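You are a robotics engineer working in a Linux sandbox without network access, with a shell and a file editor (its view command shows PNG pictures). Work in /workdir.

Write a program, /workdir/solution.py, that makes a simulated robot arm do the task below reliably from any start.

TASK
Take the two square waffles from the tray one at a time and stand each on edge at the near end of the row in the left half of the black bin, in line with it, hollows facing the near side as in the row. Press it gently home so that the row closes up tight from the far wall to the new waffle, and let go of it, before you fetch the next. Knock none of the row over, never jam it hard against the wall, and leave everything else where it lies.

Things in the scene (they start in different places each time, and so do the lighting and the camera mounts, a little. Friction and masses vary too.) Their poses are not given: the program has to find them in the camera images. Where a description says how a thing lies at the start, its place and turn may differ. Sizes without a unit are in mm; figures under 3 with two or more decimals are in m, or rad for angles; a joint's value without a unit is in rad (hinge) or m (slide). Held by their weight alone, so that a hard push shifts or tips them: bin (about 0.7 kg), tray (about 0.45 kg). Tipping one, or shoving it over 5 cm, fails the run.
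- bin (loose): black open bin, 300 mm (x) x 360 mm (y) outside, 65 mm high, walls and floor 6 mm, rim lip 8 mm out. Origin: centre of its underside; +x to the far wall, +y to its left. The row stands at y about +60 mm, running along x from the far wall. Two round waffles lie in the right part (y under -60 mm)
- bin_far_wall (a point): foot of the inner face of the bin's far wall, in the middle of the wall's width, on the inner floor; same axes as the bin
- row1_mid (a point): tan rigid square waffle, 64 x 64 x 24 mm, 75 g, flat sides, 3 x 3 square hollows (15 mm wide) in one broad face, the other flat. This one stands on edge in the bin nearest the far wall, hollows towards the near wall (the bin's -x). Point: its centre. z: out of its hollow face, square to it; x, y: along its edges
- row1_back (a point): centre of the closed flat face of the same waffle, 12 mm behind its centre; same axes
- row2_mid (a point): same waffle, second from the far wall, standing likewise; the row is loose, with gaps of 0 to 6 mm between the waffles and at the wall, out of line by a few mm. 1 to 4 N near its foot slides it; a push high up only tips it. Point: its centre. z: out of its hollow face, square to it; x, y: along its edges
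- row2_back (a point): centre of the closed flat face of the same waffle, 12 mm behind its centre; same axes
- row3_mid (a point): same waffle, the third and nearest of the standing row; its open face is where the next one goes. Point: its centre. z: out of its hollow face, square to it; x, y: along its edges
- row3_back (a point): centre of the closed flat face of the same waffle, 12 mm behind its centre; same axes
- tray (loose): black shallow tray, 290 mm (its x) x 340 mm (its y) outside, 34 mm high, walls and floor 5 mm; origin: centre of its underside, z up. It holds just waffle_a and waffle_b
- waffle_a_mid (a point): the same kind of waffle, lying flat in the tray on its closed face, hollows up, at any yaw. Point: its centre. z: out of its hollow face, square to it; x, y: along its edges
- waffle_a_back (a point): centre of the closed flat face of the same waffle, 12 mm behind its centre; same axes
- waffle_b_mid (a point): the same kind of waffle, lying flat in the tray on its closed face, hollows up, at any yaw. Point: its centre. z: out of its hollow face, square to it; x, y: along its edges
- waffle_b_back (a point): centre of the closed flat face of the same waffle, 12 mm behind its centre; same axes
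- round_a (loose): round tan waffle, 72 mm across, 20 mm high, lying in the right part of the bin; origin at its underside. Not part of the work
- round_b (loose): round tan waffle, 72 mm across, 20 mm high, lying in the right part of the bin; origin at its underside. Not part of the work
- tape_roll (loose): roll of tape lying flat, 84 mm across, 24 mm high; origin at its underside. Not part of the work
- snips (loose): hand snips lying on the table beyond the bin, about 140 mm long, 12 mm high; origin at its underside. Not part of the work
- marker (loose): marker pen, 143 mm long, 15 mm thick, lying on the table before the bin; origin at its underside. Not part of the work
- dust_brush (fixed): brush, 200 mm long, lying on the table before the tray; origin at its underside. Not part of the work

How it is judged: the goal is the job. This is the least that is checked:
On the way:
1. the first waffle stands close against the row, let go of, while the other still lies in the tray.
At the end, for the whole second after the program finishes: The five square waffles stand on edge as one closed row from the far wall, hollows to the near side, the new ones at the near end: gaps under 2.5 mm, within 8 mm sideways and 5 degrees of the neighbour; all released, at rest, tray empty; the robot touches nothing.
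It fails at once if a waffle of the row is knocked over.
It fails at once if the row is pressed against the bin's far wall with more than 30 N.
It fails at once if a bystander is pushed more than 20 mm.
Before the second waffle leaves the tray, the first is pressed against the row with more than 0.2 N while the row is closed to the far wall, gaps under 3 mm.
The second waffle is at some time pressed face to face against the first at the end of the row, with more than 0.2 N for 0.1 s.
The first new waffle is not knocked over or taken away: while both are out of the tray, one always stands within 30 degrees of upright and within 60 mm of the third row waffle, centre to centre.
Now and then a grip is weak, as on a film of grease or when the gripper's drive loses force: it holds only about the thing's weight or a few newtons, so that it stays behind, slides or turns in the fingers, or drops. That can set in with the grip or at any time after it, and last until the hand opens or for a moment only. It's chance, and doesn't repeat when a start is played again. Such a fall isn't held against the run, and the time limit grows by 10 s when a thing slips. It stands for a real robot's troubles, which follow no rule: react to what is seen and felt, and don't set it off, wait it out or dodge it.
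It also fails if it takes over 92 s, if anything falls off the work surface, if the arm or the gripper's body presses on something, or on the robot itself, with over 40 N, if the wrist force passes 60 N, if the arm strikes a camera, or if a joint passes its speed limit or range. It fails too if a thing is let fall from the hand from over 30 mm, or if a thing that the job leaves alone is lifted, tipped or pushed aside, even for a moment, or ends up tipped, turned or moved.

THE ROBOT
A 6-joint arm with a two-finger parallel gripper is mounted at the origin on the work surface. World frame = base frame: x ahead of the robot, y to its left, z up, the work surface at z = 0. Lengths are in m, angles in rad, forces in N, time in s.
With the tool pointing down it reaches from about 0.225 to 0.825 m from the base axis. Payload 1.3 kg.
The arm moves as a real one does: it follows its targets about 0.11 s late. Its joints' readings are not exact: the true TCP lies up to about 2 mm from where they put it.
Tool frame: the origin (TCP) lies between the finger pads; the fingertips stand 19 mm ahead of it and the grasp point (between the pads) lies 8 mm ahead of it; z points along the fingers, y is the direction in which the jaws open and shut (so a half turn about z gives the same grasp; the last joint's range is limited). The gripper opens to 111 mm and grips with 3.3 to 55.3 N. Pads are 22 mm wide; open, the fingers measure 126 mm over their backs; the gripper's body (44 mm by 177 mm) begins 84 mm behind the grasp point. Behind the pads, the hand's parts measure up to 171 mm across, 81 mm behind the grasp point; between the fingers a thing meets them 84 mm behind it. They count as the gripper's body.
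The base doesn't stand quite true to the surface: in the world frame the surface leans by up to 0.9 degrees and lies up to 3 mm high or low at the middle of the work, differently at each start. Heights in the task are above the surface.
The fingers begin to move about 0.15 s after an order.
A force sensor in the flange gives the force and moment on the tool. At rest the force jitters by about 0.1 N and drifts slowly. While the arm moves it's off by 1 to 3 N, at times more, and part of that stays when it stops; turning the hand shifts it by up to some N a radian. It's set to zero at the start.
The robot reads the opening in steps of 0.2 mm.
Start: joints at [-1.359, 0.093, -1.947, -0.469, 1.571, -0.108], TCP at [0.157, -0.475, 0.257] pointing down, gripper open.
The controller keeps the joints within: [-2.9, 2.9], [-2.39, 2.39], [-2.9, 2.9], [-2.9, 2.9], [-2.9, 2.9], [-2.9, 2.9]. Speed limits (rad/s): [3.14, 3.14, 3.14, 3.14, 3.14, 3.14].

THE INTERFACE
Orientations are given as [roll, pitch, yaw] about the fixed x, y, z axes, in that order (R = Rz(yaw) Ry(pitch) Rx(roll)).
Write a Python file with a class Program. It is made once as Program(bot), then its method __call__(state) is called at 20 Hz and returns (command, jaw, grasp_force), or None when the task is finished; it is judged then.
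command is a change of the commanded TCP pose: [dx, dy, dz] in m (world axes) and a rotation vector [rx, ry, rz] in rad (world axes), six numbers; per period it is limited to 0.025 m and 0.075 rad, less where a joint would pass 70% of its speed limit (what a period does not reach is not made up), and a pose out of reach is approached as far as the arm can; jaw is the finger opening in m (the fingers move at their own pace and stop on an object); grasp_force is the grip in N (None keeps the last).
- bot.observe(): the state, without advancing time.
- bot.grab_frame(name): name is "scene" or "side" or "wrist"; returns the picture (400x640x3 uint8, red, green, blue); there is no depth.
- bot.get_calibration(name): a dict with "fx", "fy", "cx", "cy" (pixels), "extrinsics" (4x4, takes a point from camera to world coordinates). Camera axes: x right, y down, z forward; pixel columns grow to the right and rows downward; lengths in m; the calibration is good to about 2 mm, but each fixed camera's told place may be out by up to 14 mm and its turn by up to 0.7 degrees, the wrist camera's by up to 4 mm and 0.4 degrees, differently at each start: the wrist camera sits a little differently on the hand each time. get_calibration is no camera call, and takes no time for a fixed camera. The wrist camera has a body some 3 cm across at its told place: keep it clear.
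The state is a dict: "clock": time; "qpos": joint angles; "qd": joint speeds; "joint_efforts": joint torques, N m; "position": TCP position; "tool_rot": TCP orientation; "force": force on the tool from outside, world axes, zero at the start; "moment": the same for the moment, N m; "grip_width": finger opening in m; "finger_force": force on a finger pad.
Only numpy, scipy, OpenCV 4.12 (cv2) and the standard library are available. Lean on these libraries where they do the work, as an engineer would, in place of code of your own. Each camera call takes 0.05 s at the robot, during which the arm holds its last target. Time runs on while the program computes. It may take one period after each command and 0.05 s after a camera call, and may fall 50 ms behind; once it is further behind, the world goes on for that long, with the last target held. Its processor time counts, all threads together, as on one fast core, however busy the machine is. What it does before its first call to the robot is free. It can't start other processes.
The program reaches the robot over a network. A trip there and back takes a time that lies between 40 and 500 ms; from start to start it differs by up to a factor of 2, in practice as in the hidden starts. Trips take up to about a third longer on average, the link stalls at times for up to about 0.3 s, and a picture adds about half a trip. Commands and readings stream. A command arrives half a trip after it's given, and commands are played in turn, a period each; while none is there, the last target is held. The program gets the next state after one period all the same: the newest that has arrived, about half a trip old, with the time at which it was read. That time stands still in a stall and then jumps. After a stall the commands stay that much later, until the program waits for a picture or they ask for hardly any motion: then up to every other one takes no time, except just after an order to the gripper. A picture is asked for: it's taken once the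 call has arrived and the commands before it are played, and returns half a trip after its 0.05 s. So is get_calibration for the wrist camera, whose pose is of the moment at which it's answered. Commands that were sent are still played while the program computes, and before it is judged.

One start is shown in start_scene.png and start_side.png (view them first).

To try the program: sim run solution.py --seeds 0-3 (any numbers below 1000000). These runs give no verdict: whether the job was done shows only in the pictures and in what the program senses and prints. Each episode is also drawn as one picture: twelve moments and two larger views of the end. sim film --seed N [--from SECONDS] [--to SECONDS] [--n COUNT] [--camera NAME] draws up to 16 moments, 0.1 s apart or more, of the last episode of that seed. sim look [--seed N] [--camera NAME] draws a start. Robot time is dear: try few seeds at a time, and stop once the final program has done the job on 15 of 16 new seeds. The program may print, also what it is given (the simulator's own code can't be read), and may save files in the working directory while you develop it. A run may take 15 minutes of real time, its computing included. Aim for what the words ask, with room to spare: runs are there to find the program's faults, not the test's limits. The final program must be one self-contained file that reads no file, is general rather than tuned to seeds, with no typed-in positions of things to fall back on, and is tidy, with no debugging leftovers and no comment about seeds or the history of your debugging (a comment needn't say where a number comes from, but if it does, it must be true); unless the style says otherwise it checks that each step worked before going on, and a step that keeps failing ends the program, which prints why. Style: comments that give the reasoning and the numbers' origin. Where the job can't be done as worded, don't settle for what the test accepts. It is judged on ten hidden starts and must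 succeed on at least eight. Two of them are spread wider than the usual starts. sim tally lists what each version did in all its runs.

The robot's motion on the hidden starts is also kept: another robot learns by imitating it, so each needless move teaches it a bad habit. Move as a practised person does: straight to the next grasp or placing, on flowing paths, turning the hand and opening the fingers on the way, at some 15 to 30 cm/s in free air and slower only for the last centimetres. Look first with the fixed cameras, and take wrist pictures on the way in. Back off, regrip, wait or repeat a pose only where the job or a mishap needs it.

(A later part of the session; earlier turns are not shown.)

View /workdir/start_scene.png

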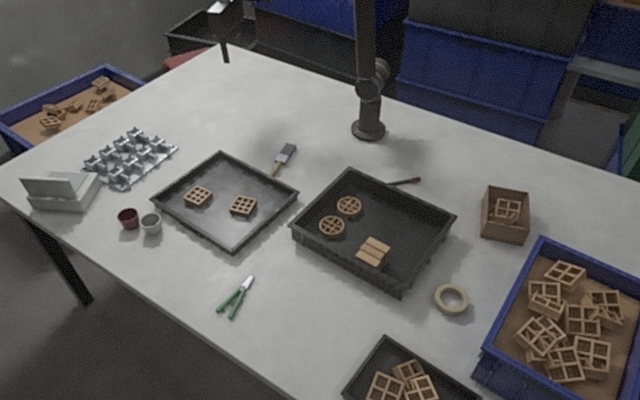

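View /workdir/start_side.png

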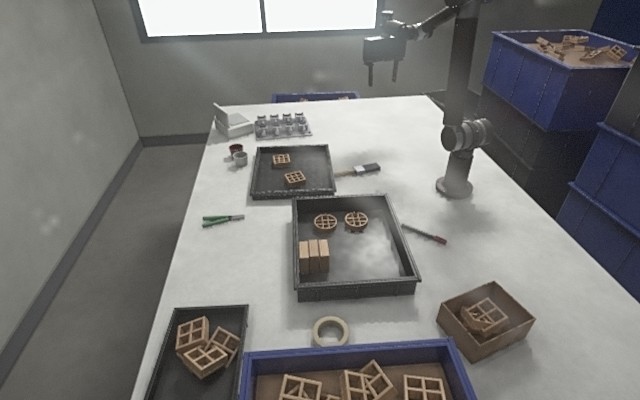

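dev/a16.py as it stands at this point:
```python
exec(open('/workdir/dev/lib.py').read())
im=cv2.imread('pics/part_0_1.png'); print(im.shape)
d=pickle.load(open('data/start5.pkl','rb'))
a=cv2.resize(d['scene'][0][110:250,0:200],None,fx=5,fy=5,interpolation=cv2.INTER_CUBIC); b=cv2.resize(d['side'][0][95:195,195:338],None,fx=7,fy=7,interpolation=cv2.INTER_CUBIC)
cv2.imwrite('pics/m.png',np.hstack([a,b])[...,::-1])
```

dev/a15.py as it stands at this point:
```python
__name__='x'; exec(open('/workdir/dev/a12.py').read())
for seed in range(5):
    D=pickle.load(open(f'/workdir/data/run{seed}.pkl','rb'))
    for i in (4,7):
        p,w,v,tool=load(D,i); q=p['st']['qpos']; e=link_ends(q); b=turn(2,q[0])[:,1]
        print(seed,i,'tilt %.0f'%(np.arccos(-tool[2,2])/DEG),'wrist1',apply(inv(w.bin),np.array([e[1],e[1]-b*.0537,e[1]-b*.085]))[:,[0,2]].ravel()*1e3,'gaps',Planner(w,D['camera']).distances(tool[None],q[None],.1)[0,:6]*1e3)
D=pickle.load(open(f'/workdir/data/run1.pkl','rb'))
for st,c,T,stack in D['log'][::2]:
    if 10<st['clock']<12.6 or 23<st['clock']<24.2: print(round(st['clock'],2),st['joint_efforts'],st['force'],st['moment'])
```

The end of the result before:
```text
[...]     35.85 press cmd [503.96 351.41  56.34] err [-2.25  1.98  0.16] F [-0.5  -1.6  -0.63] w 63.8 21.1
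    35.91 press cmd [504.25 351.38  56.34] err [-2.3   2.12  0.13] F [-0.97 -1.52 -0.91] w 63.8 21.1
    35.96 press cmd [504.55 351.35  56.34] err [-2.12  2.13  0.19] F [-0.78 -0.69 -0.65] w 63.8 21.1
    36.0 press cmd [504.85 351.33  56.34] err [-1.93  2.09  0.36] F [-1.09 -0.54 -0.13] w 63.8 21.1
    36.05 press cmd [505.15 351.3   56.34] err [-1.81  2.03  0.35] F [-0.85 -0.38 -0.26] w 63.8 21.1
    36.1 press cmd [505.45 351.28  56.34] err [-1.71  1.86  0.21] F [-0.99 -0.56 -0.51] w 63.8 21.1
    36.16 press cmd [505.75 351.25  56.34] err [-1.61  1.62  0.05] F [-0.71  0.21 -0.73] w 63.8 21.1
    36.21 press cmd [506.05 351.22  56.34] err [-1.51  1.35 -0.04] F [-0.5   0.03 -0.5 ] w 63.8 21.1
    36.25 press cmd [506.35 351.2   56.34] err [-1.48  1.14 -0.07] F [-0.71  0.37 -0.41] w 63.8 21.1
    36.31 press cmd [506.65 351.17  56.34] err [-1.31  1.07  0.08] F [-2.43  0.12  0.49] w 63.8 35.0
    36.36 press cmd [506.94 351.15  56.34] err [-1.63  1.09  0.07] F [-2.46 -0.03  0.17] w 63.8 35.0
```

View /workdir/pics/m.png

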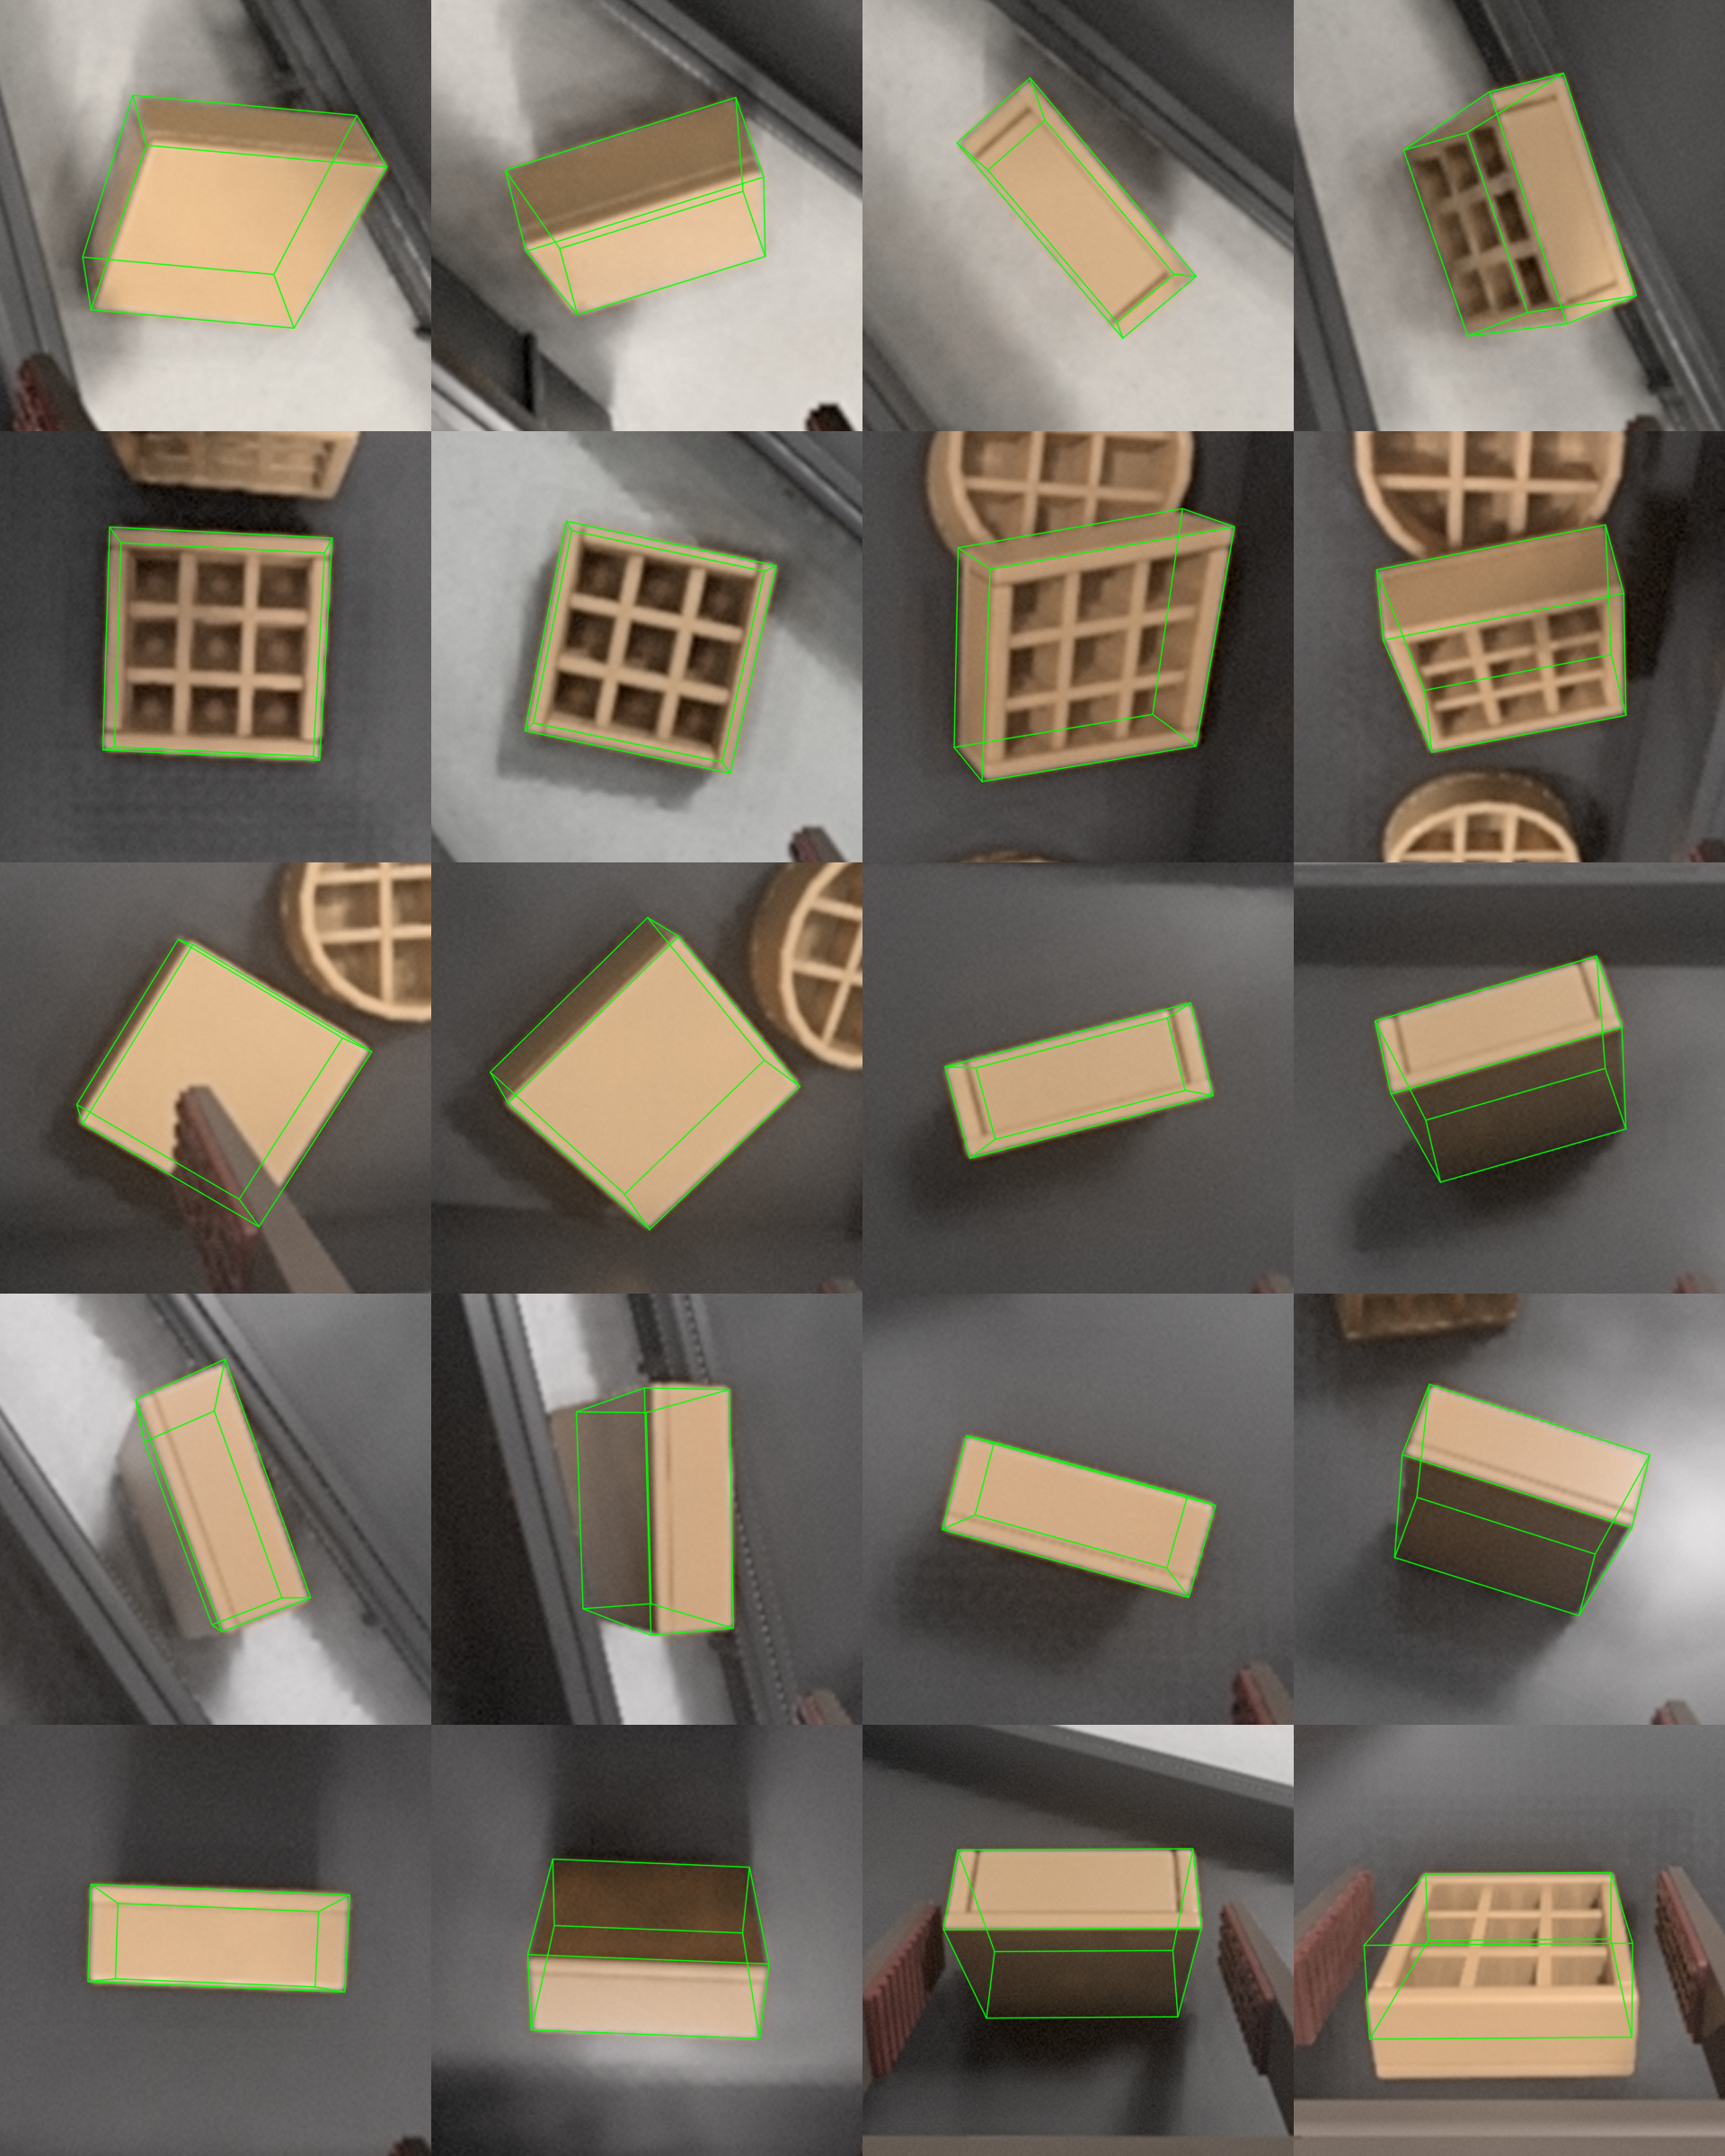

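```bash
cd /workdir; cat > dev/a19.py <<'E'
import sys; exec(open('/workdir/dev/lib.py').read())
for seed in map(int,sys.argv[1:]):
    D=pickle.load(open(f'/workdir/data/run{seed}.pkl','rb')); L=D['log']; F=np.array([l[0]['force'] for l in L]); out=[]
    ch=[np.linalg.norm(F[i-1:i+1].mean(0)-F[i-8:i-5].mean(0)) for i in range(9,len(L)) if L[i][3][-1:]==['move'] and L[i-3][3][-1:]==['move']]
    for i in range(1,len(L)):
        if 'grasp' in L[i-1][3] and 'grasp' not in L[i][3]:
            G=L[i-1][2]; j=i-1; e=[]
            while 'grasp' in L[j][3]:
                d=L[j][0]['position']-G[:3,3]
                if d[2]<.026 and L[j][0]['grip_width']>.07: e.append([d@G[:3,1],d[2]])
                j-=1
            e=np.array(e)*1e3; d=(L[i-1][0]['position']-G[:3,3])*1e3
            out.append('lat %.1f zmin %.1f end %s'%(np.abs(e[:,0]).max(),e[:,1].min(),d.round(1)))
    print(seed,'dF %.1f'%max(ch),' | '.join(out))
E
python3 dev/a19.py 0 1 2 3 4 5 6 7 8 9 10 11 12 13 14 15
```

```text
0 dF 6.1 lat 3.7 zmin 0.3 end [0.4 0.3 0.2] | lat 0.3 zmin 0.3 end [ 0.3 -0.   0.2] | lat 1.0 zmin -0.4 end [ 0.3  0.1 -0. ]
1 dF 4.3 lat 1.2 zmin 0.2 end [0.2 0.1 0.1] | lat 3.1 zmin 0.4 end [ 0.3 -0.1  0.3]
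2 dF 4.6 lat 2.2 zmin 0.3 end [1.3 1.5 0.2] | lat 2.0 zmin 0.4 end [ 0.6 -0.3  0.3]
3 dF 3.9 lat 2.6 zmin 0.2 end [ 0.2 -0.1  0.2] | lat 0.4 zmin 0.3 end [ 0.2 -0.2  0.3]
4 dF 4.3 lat 2.1 zmin 0.2 end [-0.2 -1.   0.1] | lat 1.8 zmin 0.3 end [ 0.2 -0.1  0.2]
5 dF 4.9 lat 0.4 zmin 0.2 end [0.3 0.1 0.2] | lat 3.7 zmin 0.4 end [ 0.3 -0.2  0.3]
6 dF 5.0 lat 3.1 zmin 0.5 end [ 0.3 -0.1  0.4] | lat 3.9 zmin 0.2 end [0.1 0.5 0.2] | lat 3.7 zmin 0.1 end [0.2 0.2 0.2]
7 dF 3.7 lat 0.6 zmin 0.2 end [0.5 0.5 0.2] | lat 2.6 zmin 0.2 end [0.3 0.1 0.2]
8 dF 3.7 lat 3.0 zmin 0.3 end [0.3 0.1 0.3] | lat 1.6 zmin -3.8 end [ 0.4 -0.2  0.1] | lat 0.9 zmin 0.3 end [ 0.2 -0.1  0.3] | lat 2.7 zmin 0.1 end [0.2 0.1 0.2]
9 dF 3.3 lat 1.2 zmin 0.3 end [ 0.1 -0.6  0.2] | lat 3.1 zmin 0.4 end [ 0.2 -0.2  0.3]
10 dF 30.7 lat 5.3 zmin 0.2 end [ 0.2 -0.1  0.2] | lat 13.8 zmin -69.0 end [ -6.9  -6.3 -36. ] | lat 0.9 zmin 0.2 end [0.2 0.1 0.2] | lat 1.8 zmin 0.3 end [-0.1 -0.4  0.2]
11 dF 3.0 lat 3.3 zmin 0.3 end [ 0.1 -0.7  0.3] | lat 0.9 zmin 0.3 end [-0.2 -0.7  0.3] | lat 1.9 zmin 0.8 end [2.1 1.1 1.1] | lat 1.2 zmin -0.3 end [-0.1 -0.3  0.1] | lat 1.1 zmin -3.5 end [ 0.  -0.1 -0. ] | lat 1.3 zmin -4.0 end [ 0.  -0.1 -0.1] | lat 1.1 zmin -3.5 end [-0.3 -0.3 -0.2] | lat 3.1 zmin -2.4 end [-1.5 -0.7 -0.7]
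12 dF 3.8 lat 2.6 zmin 0.3 end [0.4 0.4 0.2] | lat 0.5 zmin 0.2 end [0.5 0.5 0.1] | lat 1.4 zmin 0.1 end [ 0.2 -0.   0.1] | lat 7.6 zmin 0.2 end [ 0.2 -0.1  0.1]
13 dF 7.4 lat 3.3 zmin 0.3 end [ 0.3 -0.1  0.2] | lat 0.5 zmin 0.3 end [0.3 0.1 0.2] | lat 2.6 zmin 0.4 end [ 0.3 -0.1  0.3]
14 dF 3.1 lat 2.7 zmin 0.3 end [ 0.2 -0.6  0.2] | lat 1.2 zmin 0.3 end [ 0.2 -0.2  0.3] | lat 1.8 zmin 0.2 end [0.4 0.2 0.3] | lat 2.8 zmin 0.2 end [0.4 0.2 0.2] | lat 2.1 zmin 0.1 end [ 0.  -0.5  0.1] | lat 1.4 zmin 0.2 end [0.  0.2 0.1] | lat 0.7 zmin -0.3 end [-0.3 -1.   0. ]
15 dF 4.5 lat 1.3 zmin 0.3 end [0.7 1.2 0.2] | lat 3.3 zmin 0.3 end [ 0.2 -0.   0.2] | lat 3.8 zmin 0.1 end [-0.3  1.1  0.1] | lat 2.4 zmin 0.3 end [ 0.2 -0.1  0.2]
```

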